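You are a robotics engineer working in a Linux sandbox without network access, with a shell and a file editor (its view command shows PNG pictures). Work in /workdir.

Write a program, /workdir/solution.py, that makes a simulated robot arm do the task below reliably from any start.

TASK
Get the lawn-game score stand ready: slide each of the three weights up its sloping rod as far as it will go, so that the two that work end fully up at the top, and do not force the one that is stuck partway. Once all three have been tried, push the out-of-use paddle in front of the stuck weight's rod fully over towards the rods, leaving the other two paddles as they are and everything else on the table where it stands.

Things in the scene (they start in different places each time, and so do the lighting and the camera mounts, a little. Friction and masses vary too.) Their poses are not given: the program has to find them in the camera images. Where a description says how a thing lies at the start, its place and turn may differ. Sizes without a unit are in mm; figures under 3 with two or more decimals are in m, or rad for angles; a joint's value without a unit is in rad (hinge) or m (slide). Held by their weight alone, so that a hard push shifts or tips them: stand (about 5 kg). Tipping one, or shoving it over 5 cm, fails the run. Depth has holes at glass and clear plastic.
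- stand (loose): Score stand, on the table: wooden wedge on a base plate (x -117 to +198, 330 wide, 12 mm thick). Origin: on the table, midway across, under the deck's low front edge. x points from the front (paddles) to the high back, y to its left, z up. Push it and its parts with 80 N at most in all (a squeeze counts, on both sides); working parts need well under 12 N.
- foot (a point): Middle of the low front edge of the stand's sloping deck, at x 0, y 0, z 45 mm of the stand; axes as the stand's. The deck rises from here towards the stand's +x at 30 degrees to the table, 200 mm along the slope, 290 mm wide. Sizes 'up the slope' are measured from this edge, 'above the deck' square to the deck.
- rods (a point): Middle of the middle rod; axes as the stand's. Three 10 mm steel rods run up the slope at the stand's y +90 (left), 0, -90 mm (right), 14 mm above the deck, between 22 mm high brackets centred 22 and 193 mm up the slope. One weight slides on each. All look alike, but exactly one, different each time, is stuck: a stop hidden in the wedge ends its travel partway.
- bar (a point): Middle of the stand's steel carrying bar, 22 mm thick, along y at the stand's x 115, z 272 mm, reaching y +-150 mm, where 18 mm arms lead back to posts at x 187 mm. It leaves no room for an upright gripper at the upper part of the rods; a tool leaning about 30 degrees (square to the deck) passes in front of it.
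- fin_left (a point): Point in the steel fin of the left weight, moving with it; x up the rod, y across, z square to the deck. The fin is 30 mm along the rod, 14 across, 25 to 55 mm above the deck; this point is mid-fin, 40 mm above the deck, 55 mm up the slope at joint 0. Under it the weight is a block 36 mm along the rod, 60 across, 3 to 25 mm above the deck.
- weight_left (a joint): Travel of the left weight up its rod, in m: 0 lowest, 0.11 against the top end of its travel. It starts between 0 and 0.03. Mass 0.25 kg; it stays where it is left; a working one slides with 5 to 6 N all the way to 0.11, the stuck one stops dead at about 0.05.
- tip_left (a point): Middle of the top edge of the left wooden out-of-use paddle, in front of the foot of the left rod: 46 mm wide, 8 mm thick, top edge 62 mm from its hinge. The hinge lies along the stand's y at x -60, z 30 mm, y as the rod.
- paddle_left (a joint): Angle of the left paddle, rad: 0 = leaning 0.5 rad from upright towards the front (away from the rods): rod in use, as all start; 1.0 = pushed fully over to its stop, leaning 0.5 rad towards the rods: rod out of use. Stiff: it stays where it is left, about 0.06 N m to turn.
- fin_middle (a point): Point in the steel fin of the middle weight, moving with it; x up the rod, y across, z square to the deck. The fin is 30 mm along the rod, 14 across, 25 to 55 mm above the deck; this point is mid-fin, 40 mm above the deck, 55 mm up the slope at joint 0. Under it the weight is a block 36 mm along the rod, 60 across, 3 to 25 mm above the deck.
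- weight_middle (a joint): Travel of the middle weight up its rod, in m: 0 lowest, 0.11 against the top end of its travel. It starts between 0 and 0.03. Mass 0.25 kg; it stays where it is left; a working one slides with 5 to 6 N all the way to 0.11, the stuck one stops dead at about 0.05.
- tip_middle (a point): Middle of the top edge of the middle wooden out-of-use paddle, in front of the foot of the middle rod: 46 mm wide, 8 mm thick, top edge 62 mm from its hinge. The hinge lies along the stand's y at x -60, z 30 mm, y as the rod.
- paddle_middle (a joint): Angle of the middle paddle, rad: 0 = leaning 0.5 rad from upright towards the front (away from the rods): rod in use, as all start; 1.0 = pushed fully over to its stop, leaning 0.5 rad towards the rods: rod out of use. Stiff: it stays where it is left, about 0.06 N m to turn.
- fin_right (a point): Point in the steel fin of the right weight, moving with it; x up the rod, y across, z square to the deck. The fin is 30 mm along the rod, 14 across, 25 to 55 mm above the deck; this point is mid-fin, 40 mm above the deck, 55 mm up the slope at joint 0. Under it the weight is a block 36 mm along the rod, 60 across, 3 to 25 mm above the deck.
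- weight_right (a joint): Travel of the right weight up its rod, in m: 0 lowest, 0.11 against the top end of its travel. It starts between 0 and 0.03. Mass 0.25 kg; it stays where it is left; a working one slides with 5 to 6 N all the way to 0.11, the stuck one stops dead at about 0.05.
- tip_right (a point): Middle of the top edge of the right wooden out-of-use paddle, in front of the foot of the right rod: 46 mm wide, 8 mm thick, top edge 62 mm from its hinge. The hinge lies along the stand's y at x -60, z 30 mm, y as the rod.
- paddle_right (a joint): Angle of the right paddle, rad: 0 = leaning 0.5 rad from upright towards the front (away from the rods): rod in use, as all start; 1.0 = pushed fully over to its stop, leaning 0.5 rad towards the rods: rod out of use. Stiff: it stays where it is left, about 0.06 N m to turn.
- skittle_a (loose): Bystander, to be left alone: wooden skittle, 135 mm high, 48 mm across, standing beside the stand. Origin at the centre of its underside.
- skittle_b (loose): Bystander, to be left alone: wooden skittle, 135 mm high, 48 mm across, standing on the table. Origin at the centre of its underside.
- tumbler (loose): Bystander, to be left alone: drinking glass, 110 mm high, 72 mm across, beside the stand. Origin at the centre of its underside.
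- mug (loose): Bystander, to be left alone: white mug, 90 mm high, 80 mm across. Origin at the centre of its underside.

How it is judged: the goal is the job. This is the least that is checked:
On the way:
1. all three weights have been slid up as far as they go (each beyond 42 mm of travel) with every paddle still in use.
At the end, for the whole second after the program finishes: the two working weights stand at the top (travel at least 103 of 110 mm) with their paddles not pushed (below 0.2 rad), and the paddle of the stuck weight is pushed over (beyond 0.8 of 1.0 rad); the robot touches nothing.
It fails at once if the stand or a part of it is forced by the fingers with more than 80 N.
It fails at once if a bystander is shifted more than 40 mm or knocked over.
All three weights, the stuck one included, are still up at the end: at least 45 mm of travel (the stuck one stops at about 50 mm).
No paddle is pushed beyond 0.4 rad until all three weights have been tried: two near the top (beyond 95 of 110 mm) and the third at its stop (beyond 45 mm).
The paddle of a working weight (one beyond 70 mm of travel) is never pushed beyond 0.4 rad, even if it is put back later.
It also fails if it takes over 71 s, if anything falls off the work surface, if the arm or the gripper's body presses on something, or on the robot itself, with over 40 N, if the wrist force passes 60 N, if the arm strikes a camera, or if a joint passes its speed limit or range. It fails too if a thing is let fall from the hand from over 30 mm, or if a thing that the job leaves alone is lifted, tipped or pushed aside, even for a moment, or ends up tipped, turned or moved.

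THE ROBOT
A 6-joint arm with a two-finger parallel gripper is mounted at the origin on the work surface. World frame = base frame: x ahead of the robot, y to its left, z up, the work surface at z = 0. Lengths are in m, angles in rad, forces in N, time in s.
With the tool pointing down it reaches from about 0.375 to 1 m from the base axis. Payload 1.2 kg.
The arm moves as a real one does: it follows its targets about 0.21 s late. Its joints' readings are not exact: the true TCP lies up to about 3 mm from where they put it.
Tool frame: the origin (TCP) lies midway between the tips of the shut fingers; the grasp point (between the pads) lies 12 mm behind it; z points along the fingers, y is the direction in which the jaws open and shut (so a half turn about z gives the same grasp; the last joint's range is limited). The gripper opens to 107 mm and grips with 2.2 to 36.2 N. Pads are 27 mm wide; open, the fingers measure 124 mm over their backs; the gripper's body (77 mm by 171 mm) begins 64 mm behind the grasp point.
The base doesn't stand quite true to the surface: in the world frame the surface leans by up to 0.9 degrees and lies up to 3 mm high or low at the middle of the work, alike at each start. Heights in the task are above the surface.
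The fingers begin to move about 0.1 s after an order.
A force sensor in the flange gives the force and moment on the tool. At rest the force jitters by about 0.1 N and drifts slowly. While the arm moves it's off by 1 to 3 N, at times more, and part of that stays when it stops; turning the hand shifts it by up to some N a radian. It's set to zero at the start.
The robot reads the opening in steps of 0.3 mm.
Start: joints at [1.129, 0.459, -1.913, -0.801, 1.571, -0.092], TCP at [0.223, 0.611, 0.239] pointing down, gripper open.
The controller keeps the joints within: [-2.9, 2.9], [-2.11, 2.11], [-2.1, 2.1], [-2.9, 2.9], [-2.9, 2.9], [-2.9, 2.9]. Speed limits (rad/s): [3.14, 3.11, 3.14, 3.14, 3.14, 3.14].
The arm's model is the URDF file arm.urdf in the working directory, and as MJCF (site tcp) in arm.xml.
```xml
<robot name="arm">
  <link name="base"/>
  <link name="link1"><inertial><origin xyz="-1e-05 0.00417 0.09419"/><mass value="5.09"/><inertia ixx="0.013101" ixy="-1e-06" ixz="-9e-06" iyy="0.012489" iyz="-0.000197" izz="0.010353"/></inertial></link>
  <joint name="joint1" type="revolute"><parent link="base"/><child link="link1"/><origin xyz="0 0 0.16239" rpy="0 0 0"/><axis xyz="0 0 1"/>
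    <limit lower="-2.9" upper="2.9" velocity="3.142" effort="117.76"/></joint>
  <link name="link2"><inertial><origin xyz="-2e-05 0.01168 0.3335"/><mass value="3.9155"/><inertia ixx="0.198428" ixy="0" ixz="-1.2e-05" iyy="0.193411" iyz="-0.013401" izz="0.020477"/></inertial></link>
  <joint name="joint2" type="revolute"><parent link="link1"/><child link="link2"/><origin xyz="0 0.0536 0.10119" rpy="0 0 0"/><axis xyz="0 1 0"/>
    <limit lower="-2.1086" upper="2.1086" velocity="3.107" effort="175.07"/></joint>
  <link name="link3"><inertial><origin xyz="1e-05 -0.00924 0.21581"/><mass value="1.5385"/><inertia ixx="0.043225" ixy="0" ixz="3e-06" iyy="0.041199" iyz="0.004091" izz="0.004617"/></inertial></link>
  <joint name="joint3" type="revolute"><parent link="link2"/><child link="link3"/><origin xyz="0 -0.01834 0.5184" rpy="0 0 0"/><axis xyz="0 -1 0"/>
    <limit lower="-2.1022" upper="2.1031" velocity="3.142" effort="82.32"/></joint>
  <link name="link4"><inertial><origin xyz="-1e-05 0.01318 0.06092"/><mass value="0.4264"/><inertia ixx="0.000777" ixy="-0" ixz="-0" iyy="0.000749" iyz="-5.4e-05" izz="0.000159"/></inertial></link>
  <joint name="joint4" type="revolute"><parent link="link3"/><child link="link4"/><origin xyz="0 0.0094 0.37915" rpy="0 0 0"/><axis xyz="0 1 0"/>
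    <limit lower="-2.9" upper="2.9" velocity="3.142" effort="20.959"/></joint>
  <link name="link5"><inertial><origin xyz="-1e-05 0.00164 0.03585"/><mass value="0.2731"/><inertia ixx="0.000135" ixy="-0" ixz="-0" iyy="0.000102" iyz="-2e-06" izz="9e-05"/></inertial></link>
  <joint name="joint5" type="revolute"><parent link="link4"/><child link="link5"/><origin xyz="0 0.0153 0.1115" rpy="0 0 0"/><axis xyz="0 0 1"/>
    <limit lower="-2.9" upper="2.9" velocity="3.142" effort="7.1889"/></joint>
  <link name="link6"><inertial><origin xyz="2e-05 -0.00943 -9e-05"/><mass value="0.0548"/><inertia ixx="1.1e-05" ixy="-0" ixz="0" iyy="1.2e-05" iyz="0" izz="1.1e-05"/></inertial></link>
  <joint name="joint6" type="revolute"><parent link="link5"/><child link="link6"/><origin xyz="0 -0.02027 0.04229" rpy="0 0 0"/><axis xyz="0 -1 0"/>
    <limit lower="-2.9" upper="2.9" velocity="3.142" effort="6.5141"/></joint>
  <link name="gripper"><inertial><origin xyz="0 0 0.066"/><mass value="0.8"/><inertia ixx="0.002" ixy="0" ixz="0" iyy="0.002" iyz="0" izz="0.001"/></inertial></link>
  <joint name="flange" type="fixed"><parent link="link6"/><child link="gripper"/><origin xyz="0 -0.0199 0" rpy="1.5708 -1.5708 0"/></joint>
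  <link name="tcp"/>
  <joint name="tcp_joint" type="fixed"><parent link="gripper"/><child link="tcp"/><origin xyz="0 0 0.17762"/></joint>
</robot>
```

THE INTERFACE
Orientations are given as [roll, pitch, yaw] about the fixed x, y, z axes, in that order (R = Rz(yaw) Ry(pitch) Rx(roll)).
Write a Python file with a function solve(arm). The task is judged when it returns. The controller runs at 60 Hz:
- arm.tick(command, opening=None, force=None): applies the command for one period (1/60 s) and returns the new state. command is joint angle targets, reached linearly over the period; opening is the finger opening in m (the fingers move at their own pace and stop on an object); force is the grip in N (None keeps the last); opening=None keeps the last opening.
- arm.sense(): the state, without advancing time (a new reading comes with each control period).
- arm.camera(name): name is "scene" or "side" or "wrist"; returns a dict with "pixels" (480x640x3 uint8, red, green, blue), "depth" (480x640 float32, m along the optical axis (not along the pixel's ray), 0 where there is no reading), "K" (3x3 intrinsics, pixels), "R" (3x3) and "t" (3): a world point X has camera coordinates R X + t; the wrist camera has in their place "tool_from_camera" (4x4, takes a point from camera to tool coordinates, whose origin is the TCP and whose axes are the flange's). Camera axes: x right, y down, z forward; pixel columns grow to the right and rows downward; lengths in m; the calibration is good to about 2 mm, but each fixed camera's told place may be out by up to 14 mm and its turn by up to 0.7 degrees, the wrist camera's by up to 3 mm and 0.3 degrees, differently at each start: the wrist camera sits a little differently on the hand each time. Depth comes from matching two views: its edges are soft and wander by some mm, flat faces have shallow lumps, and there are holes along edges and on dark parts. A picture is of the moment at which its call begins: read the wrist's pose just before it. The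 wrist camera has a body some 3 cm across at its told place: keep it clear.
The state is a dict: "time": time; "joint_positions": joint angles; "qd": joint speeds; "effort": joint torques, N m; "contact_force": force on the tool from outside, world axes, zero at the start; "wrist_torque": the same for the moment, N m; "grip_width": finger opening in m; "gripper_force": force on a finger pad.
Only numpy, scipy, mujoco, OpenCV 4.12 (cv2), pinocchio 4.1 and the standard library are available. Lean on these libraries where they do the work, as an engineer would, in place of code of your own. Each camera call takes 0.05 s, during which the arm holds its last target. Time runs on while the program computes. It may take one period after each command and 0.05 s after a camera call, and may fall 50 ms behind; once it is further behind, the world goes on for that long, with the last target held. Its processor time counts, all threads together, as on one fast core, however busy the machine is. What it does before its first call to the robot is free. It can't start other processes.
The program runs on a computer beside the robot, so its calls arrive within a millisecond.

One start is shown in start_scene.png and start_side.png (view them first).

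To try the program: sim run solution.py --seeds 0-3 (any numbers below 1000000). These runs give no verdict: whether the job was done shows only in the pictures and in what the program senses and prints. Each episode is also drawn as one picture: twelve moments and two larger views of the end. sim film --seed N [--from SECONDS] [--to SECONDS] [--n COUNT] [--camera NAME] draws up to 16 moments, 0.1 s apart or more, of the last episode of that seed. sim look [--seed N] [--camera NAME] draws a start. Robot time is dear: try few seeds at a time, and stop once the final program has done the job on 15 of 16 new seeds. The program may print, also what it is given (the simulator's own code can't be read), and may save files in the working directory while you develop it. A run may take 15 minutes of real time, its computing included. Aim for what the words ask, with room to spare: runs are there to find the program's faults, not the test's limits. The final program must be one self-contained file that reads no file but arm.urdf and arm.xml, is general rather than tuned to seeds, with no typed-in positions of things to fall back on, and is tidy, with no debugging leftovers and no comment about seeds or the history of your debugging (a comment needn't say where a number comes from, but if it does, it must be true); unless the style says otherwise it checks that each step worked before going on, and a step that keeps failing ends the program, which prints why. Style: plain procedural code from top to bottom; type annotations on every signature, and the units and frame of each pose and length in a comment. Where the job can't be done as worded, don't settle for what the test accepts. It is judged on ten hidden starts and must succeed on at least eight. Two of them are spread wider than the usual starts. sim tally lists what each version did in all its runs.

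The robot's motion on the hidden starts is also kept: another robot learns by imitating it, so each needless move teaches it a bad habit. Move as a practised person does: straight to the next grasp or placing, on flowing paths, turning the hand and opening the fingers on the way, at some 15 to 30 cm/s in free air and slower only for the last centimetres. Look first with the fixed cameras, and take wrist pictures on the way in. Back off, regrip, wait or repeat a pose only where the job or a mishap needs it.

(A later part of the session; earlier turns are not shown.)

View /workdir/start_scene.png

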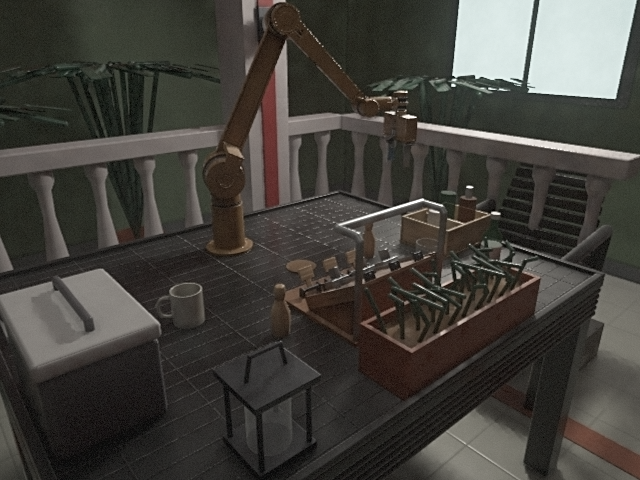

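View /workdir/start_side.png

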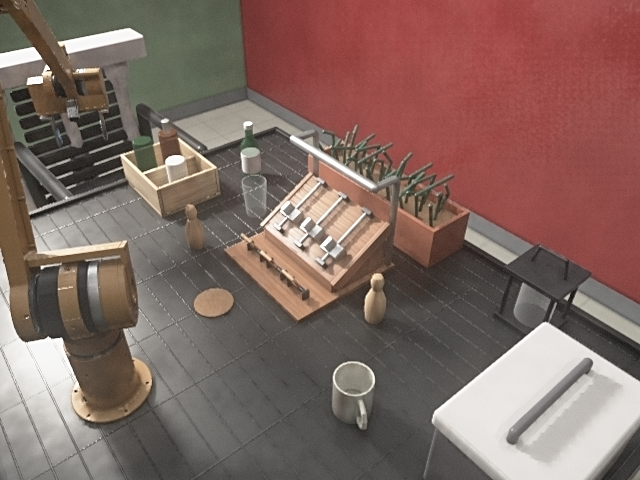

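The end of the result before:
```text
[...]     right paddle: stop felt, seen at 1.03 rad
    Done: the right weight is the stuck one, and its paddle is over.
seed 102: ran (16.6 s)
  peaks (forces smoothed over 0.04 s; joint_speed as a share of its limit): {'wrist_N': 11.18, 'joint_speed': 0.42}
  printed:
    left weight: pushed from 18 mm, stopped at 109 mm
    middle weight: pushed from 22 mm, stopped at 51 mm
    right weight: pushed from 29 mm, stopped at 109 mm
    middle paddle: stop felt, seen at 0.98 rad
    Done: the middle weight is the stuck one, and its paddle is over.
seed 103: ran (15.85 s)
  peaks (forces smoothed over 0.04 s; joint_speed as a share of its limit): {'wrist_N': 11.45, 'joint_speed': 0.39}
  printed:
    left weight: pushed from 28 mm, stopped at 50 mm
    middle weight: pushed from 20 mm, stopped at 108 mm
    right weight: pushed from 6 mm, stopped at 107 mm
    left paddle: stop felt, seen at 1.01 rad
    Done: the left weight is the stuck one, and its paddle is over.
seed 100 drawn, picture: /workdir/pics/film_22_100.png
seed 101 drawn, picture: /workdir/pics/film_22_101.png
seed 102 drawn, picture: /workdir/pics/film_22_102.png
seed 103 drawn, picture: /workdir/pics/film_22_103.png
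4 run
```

```bash
cd /workdir; sim run solution.py --seeds 104-109 | grep -v drawn; sim film --seed 103 --from 3 --to 15 --n 16 --camera side
```

View /workdir/pics/film_22_103.png

```text
seed 104: ran (16.75 s)
  peaks (forces smoothed over 0.04 s; joint_speed as a share of its limit): {'wrist_N': 10.65, 'joint_speed': 0.4}
  printed:
    left weight: pushed from 9 mm, stopped at 108 mm
    middle weight: pushed from 26 mm, stopped at 50 mm
    right weight: pushed from 18 mm, stopped at 108 mm
    middle paddle: stop felt, seen at 1.02 rad
    Done: the middle weight is the stuck one, and its paddle is over.
seed 105: ran (17.95 s)
  peaks (forces smoothed over 0.04 s; joint_speed as a share of its limit): {'wrist_N': 10.58, 'joint_speed': 0.41}
  printed:
    left weight: pushed from 16 mm, stopped at 110 mm
    middle weight: pushed from 20 mm, stopped at 110 mm
    right weight: pushed from 25 mm, stopped at 51 mm
    right paddle: stop felt, seen at 1.00 rad
    Done: the right weight is the stuck one, and its paddle is over.
seed 106: ran (17.63 s)
  peaks (forces smoothed over 0.04 s; joint_speed as a share of its limit): {'wrist_N': 10.66, 'joint_speed': 0.36}
  printed:
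    left weight: pushed from 13 mm, stopped at 109 mm
    middle weight: pushed from 17 mm, stopped at 52 mm
    right weight: pushed from 23 mm, stopped at 110 mm
    middle paddle: stop felt, seen at 1.02 rad
    Done: the middle weight is the stuck one, and its paddle is over.
seed 107: ran (16.18 s)
  peaks (forces smoothed over 0.04 s; joint_speed as a share of its limit): {'wrist_N': 10.99, 'joint_speed': 0.39}
  printed:
    left weight: pushed from 10 mm, stopped at 51 mm
    middle weight: pushed from 3 mm, stopped at 109 mm
    right weight: pushed from 28 mm, stopped at 109 mm
    left paddle: stop felt, seen at 1.00 rad
    Done: the left weight is the stuck one, and its paddle is over.
seed 108: ran (16.32 s)
  peaks (forces smoothed over 0.04 s; joint_speed as a share of its limit): {'wrist_N': 10.55, 'joint_speed': 0.35}
  printed:
    left weight: pushed from 23 mm, stopped at 49 mm
    middle weight: pushed from 27 mm, stopped at 108 mm
    right weight: pushed from 3 mm, stopped at 108 mm
    left paddle: stop felt, seen at 1.04 rad
    Done: the left weight is the stuck one, and its paddle is over.
seed 109: ran (16.58 s)
  peaks (forces smoothed over 0.04 s; joint_speed as a share of its limit): {'wrist_N': 10.54, 'joint_speed': 0.41}
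  printed:
    left weight: pushed from 5 mm, stopped at 52 mm
    middle weight: pushed from 14 mm, stopped at 110 mm
    right weight: pushed from 20 mm, stopped at 111 mm
    left paddle: stop felt, seen at 1.00 rad
    Done: the left weight is the stuck one, and its paddle is over.
6 run
picture: /workdir/pics/part_0_103.png
```

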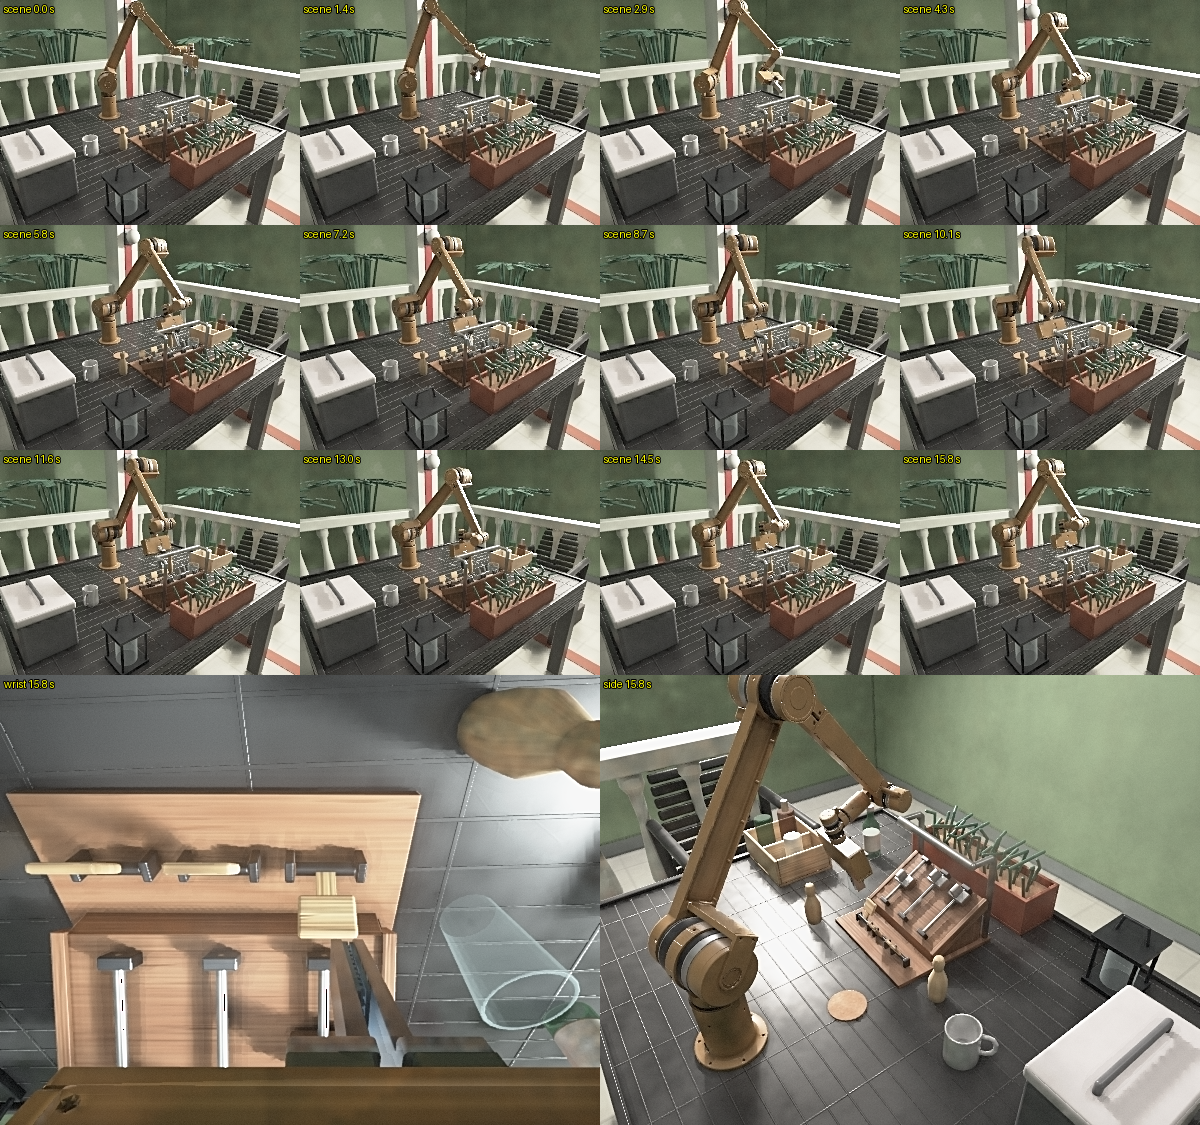

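```bash
cd /workdir; sim run solution.py --seeds 110-115 | grep -v drawn; sim tally | tail -20; python3 - <<'E'
import cv2,glob,numpy as np
ims=[]
for s in range(100,116):
    im=cv2.imread(sorted(glob.glob(f'pics/film_*_{s}.png'))[-1]);c=cv2.resize(im[765:1105,730:1110],(494,442),interpolation=cv2.INTER_CUBIC);cv2.putText(c,str(s),(5,20),0,.7,(0,255,255),2);ims.append(c)
cv2.imwrite('a.png',np.vstack([np.hstack(ims[i:i+4]) for i in range(0,16,4)]))
E
```

View /workdir/a.png

View /workdir/pics/part_0_103.png

```text
seed 110: ran (16.85 s)
  peaks (forces smoothed over 0.04 s; joint_speed as a share of its limit): {'wrist_N': 12.15, 'joint_speed': 0.39}
  printed:
    left weight: pushed from 23 mm, stopped at 108 mm
    middle weight: pushed from 22 mm, stopped at 50 mm
    right weight: pushed from 12 mm, stopped at 108 mm
    middle paddle: stop felt, seen at 1.02 rad
    Done: the middle weight is the stuck one, and its paddle is over.
seed 111: ran (18.8 s)
  peaks (forces smoothed over 0.04 s; joint_speed as a share of its limit): {'wrist_N': 11.8, 'joint_speed': 0.33}
  printed:
    left weight: pushed from 19 mm, stopped at 108 mm
    middle weight: pushed from 23 mm, stopped at 108 mm
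    right weight: pushed from 4 mm, stopped at 50 mm
    right paddle: stop felt, seen at 1.00 rad
    Done: the right weight is the stuck one, and its paddle is over.
seed 112: ran (17.07 s)
  peaks (forces smoothed over 0.04 s; joint_speed as a share of its limit): {'wrist_N': 11.27, 'joint_speed': 0.42}
  printed:
    left weight: pushed from 29 mm, stopped at 109 mm
    middle weight: pushed from 24 mm, stopped at 51 mm
    right weight: pushed from 5 mm, stopped at 109 mm
    middle paddle: stop felt, seen at 1.00 rad
    Done: the middle weight is the stuck one, and its paddle is over.
seed 113: ran (19.5 s)
  peaks (forces smoothed over 0.04 s; joint_speed as a share of its limit): {'wrist_N': 11.41, 'joint_speed': 0.35}
  printed:
    left weight: pushed from 25 mm, stopped at 112 mm
    middle weight: pushed from 8 mm, stopped at 111 mm
    right weight: pushed from 29 mm, stopped at 53 mm
    right paddle: stop felt, seen at 0.97 rad
    Done: the right weight is the stuck one, and its paddle is over.
seed 114: ran (17.4 s)
  peaks (forces smoothed over 0.04 s; joint_speed as a share of its limit): {'wrist_N': 11.12, 'joint_speed': 0.35}
  printed:
    left weight: pushed from 30 mm, stopped at 108 mm
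    middle weight: pushed from 12 mm, stopped at 50 mm
    right weight: pushed from 16 mm, stopped at 107 mm
    middle paddle: stop felt, seen at 1.01 rad
    Done: the middle weight is the stuck one, and its paddle is over.
seed 115: ran (17.88 s)
  peaks (forces smoothed over 0.04 s; joint_speed as a share of its limit): {'wrist_N': 10.7, 'joint_speed': 0.41}
  printed:
    left weight: pushed from 26 mm, stopped at 110 mm
    middle weight: pushed from 28 mm, stopped at 110 mm
    right weight: pushed from 22 mm, stopped at 52 mm
    right paddle: stop felt, seen at 1.00 rad
    Done: the right weight is the stuck one, and its paddle is over.
6 run
version 1, grab.py: 8 runs, on seeds 0-7; peak wrist force 0 N, highest fall 0 mm, largest shift of a thing to be left alone 0 mm
version 2, e1.py: 3 runs, on seeds 1-3; peak wrist force 0 N, highest fall 0 mm, largest shift of a thing to be left alone 0 mm
version 3, dev.py: 2 runs, on seeds 0-1; peak wrist force 13 N, highest fall 0 mm, largest shift of a thing to be left alone 2 mm
version 4, dev.py: 4 runs, on seeds 2-5; peak wrist force 12 N, highest fall 0 mm, largest shift of a thing to be left alone 2 mm
version 5, dev.py: 1 runs, on seeds 6; peak wrist force 12 N, highest fall 0 mm, largest shift of a thing to be left alone 1 mm
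version 6, solution.py as it stands: 16 runs, on seeds 100-115; peak wrist force 12 N, highest fall 0 mm, largest shift of a thing to be left alone 2 mm
```

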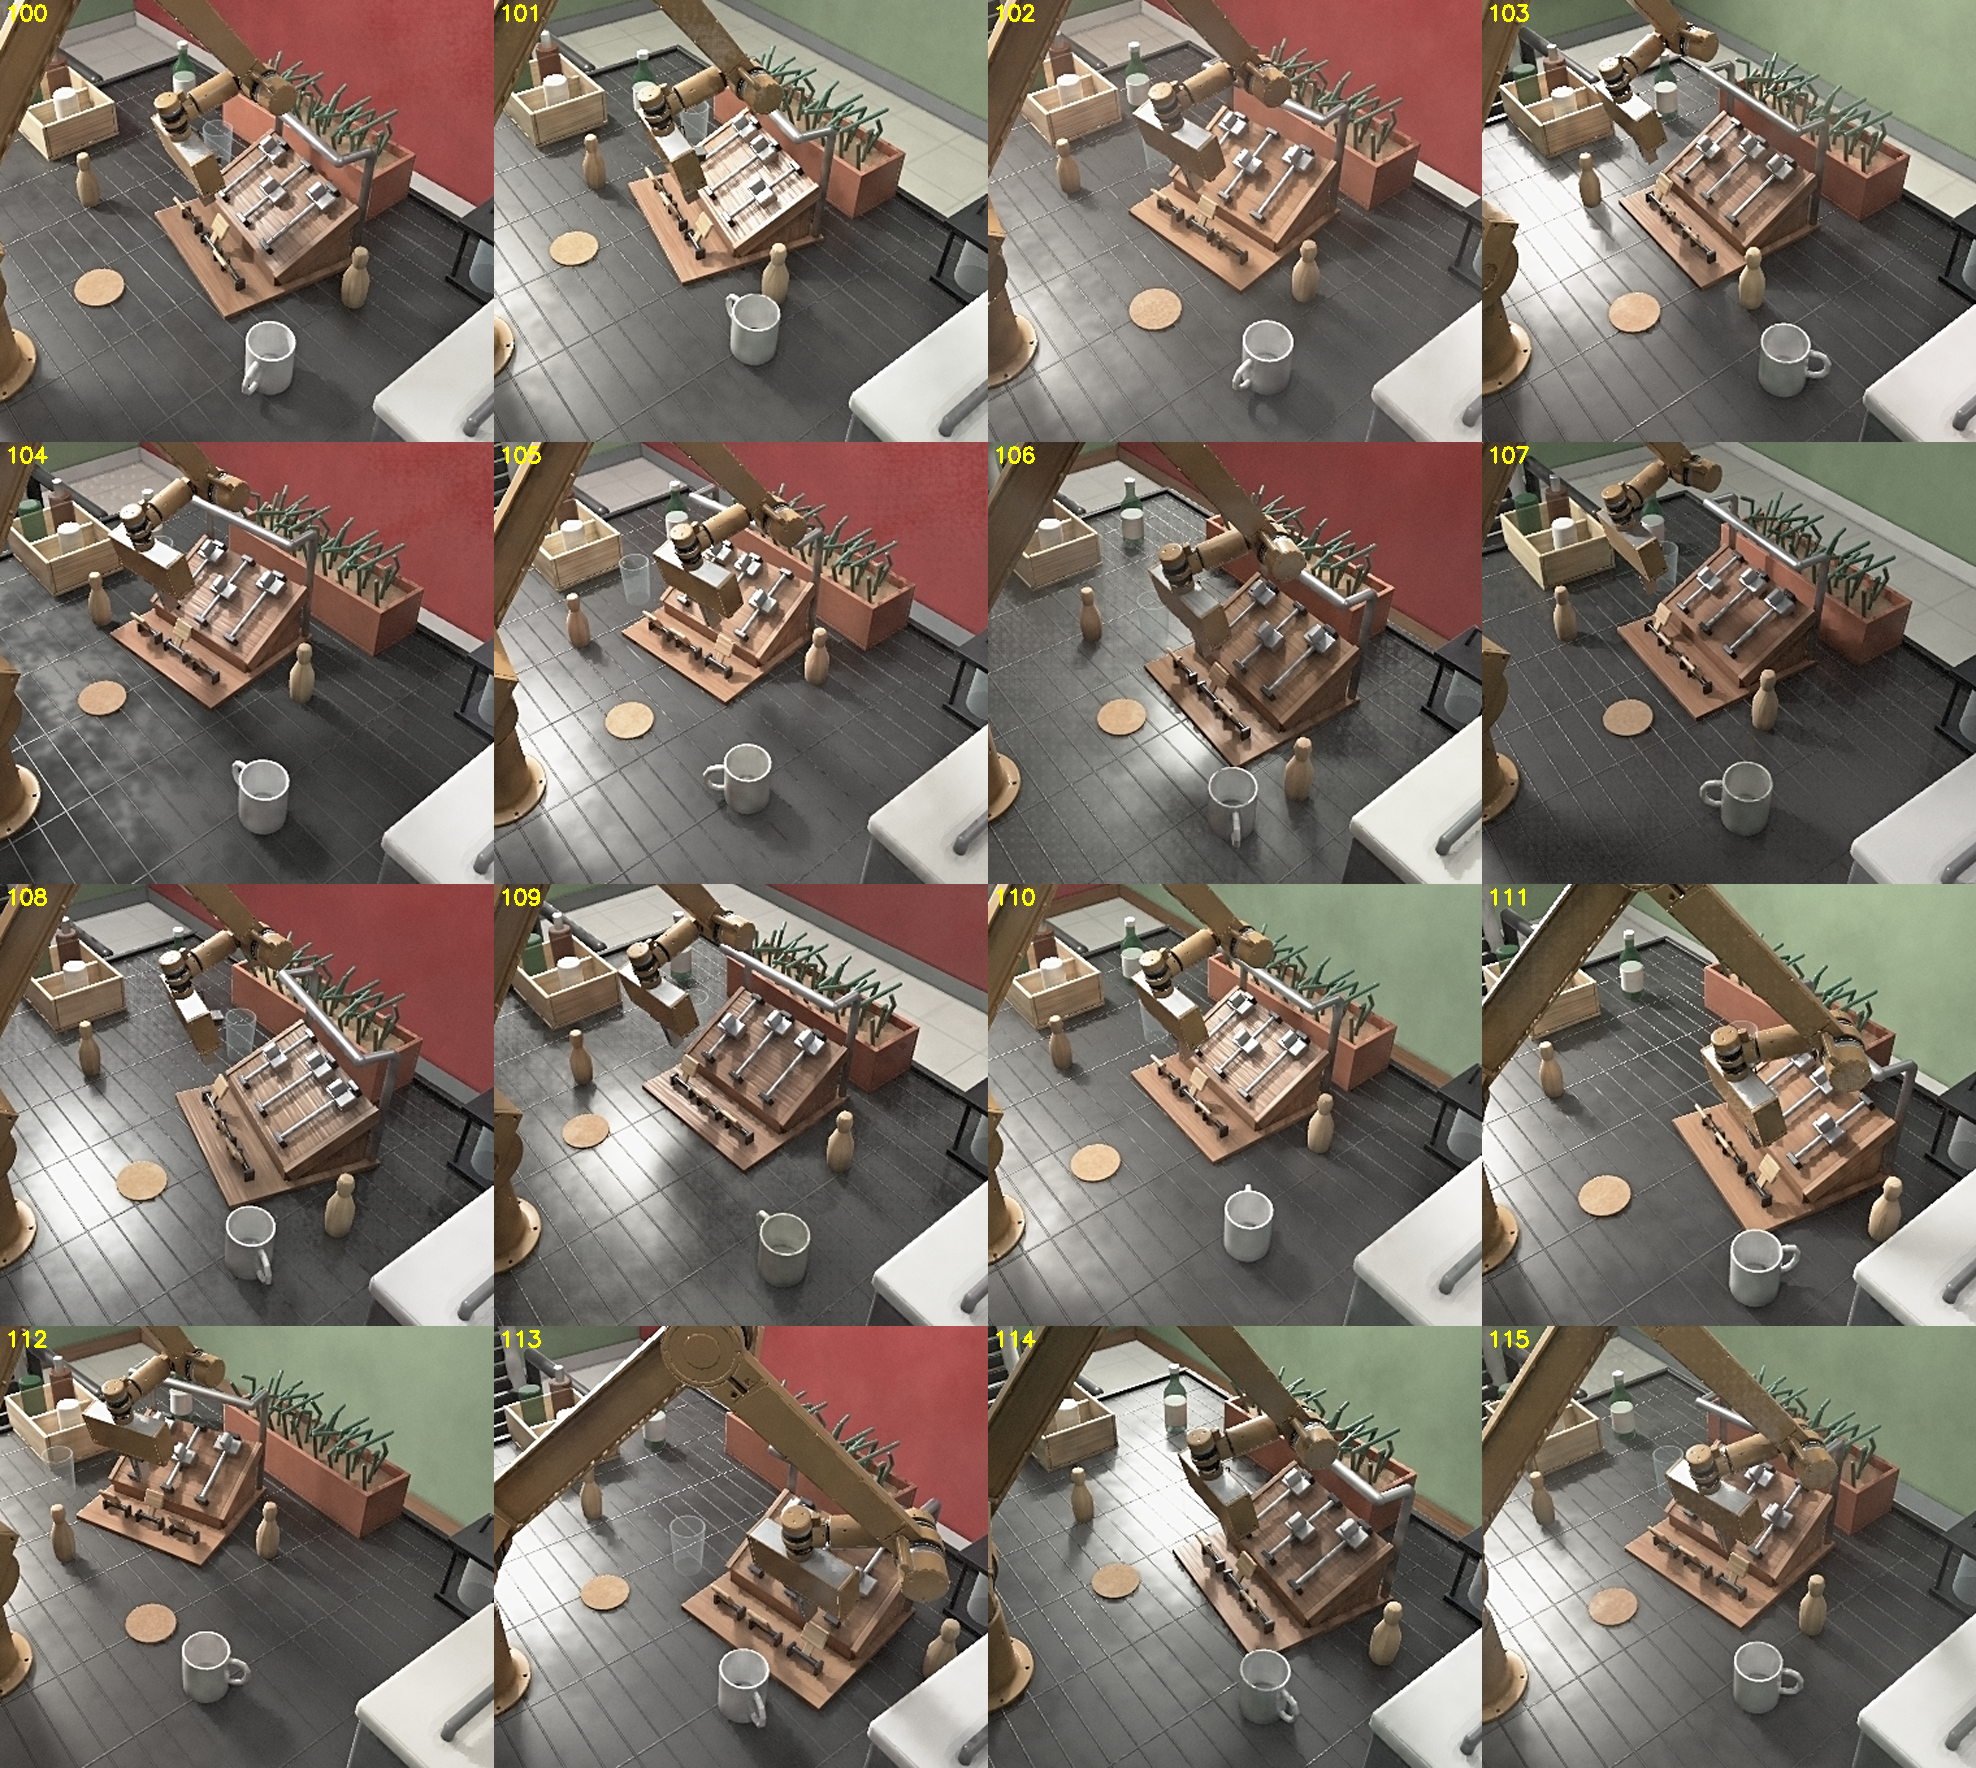

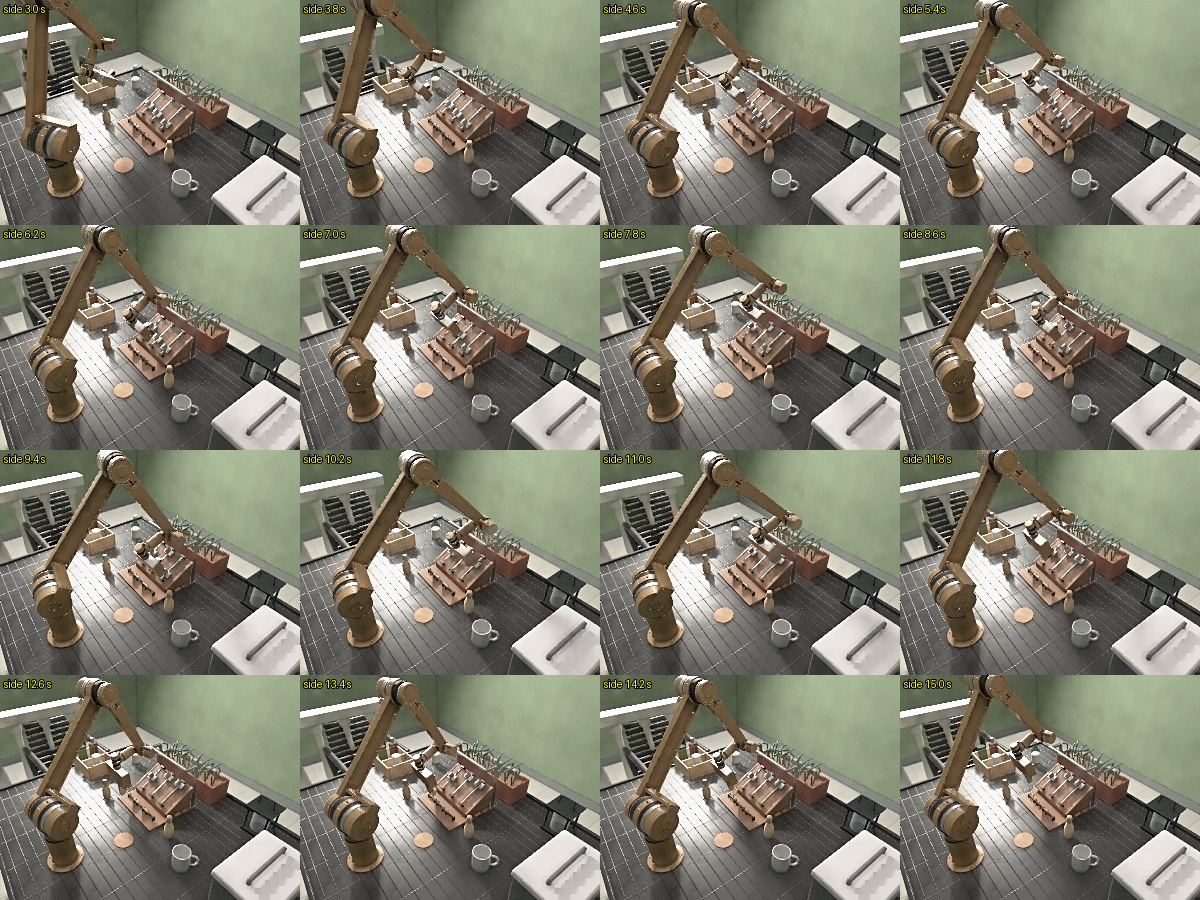

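```bash
cd /workdir; cat solution.py > dev.py; cat >> dev.py <<'E'

_solve=solve
def solve(arm):
    import pickle
    def shots(): return {n:np.mean([arm.camera(n)['pixels'] for _ in range(3)],0) for n in('side','scene')}
    a=shots();_solve(arm);pickle.dump((a,shots()),open('data/ba.pkl','wb'))
E
sim run dev.py --seeds 2 | grep -v drawn; sim tally | tail -1; python3 - <<'E'
import pickle,cv2,numpy as np
a,b=pickle.load(open('data/ba.pkl','rb'));rows=[]
for n,(y0,y1,x0,x1) in(('side',(100,420,100,520)),('scene',(150,470,140,560))):
    A=a[n][y0:y1,x0:x1,::-1];B=b[n][y0:y1,x0:x1,::-1]
    rows.append(np.hstack([cv2.resize(np.clip(i,0,255).astype(np.uint8),None,fx=2.2,fy=2.2) for i in(B,128+4*(B-A))]))
cv2.imwrite('a.png',np.vstack(rows))
E
```

View /workdir/a.png

```text
seed 2: ran (17.63 s)
  peaks (forces smoothed over 0.04 s; joint_speed as a share of its limit): {'wrist_N': 11.61, 'joint_speed': 0.38}
  printed:
    left weight: pushed from 20 mm, stopped at 107 mm
    middle weight: pushed from 12 mm, stopped at 49 mm
    right weight: pushed from 6 mm, stopped at 107 mm
    middle paddle: stop felt, seen at 1.03 rad
    Done: the middle weight is the stuck one, and its paddle is over.
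1 run
version 7, dev.py: 1 runs, on seeds 2; peak wrist force 12 N, highest fall 0 mm, largest shift of a thing to be left alone 2 mm
```

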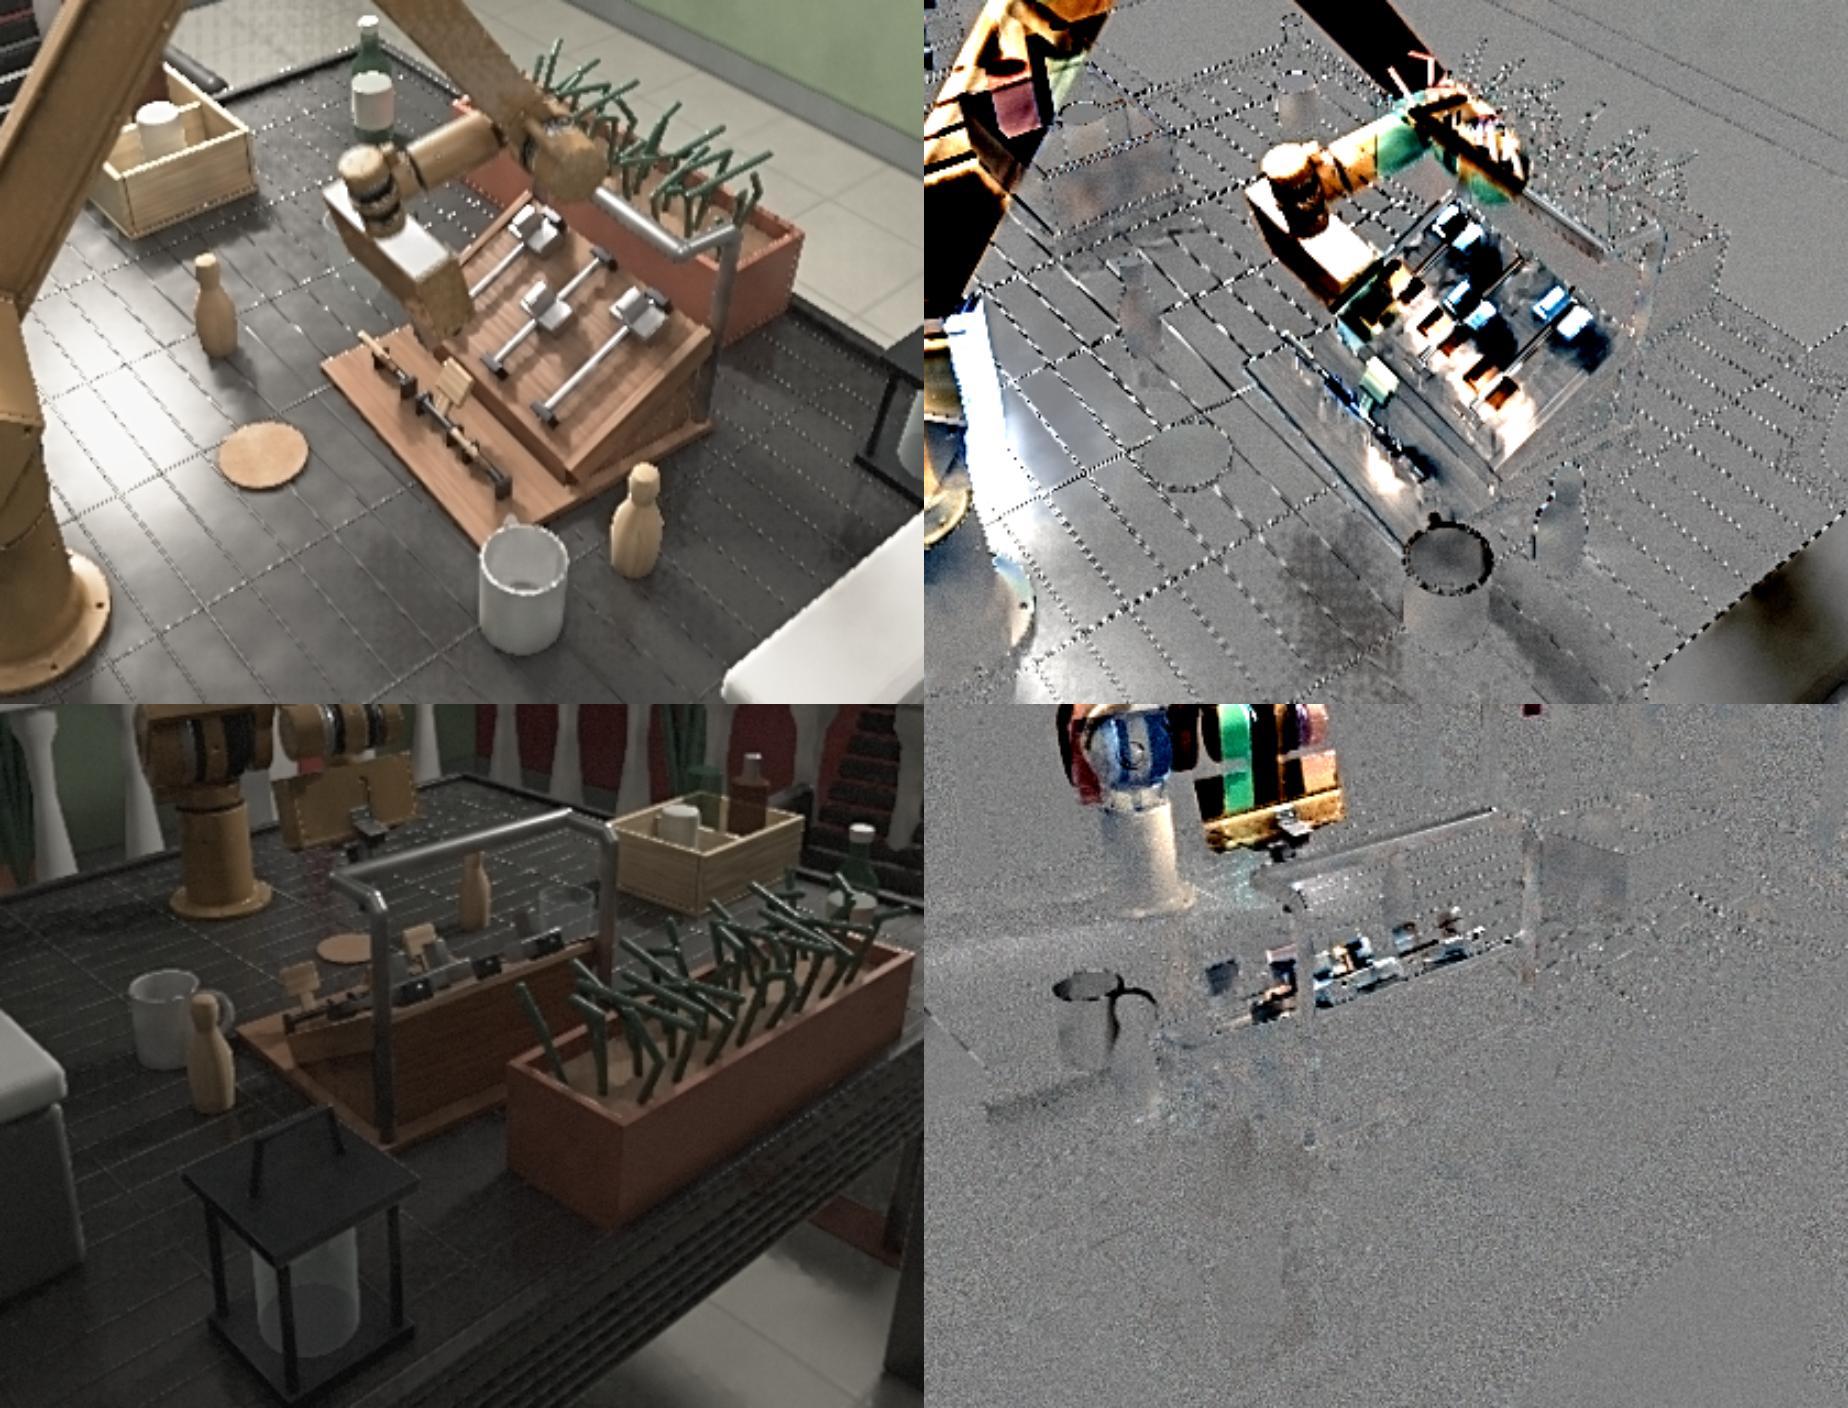

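```bash
cd /workdir; python3 - <<'E'
import pickle,cv2,numpy as np
a,b=pickle.load(open('data/ba.pkl','rb'))
def sh(n,box,off):
    x0,y0,x1,y1=[int(v/2.2+o) for v,o in zip(box,off*2)]
    g=lambda d:np.log(d[n].mean(2)+8).astype(np.float32)
    w=np.float32([[1,0,4],[0,1,4]]);cc,w=cv2.findTransformECC(g(a)[y0:y1,x0:x1],g(b)[y0-4:y1+4,x0-4:x1+4],w,cv2.MOTION_TRANSLATION,(3,100,1e-6),None,3)
    return (w[:,2]-4).round(2),round(cc,3)
for k,bx in dict(mug=(470,560,580,665),skittle_a=(600,455,675,585),skittle_b=(185,245,250,365),coaster=(210,415,315,495),planter=(745,215,815,330),plate_left=(312,335,362,400),stand_post=(660,215,745,330),plate_right=(640,400,725,475)).items(): print('side',k,sh('side',bx,(100,100)))
for k,bx in dict(mug=(120,255,185,375),skittle_a=(182,280,240,415),bar_right=(530,95,625,160),bar_left=(320,155,400,260),glass=(535,175,598,225)).items(): print('scene',k,sh('scene',bx,(140,150)))
E
mkdir -p dev_files; mv v*.py e1.py grab.py lib.py dev.py tail.py fault.py clear.py plot.py off.py a.png b.png data dev_files/; rm -rf __pycache__; ls; sim tally | grep stands
```

```text
side mug (array([-0.12, -0.04], dtype=float32), 0.985)
side skittle_a (array([0.08, 0.08], dtype=float32), 0.99)
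side skittle_b (array([-0.07,  0.02], dtype=float32), 0.991)
side coaster (array([-0.03, -0.09], dtype=float32), 0.992)
side planter (array([ 0.01, -0.01], dtype=float32), 0.998)
side plate_left (array([ 0.52, -0.05], dtype=float32), 0.978)
side stand_post (array([ 0.29, -0.18], dtype=float32), 0.971)
side plate_right (array([-0.01,  0.12], dtype=float32), 0.985)
scene mug (array([-0.01, -0.14], dtype=float32), 0.983)
scene skittle_a (array([-0. ,  0.3], dtype=float32), 0.961)
scene bar_right (array([0.16, 0.07], dtype=float32), 0.992)
scene bar_left (array([ 0.23, -0.08], dtype=float32), 0.899)
scene glass (array([-0.26, -0.08], dtype=float32), 0.955)
arm.urdf
arm.xml
dev_files
pics
solution.py
start_scene.png
start_side.png
version 6, solution.py as it stands: 16 runs, on seeds 100-115; peak wrist force 12 N, highest fall 0 mm, largest shift of a thing to be left alone 2 mm
```

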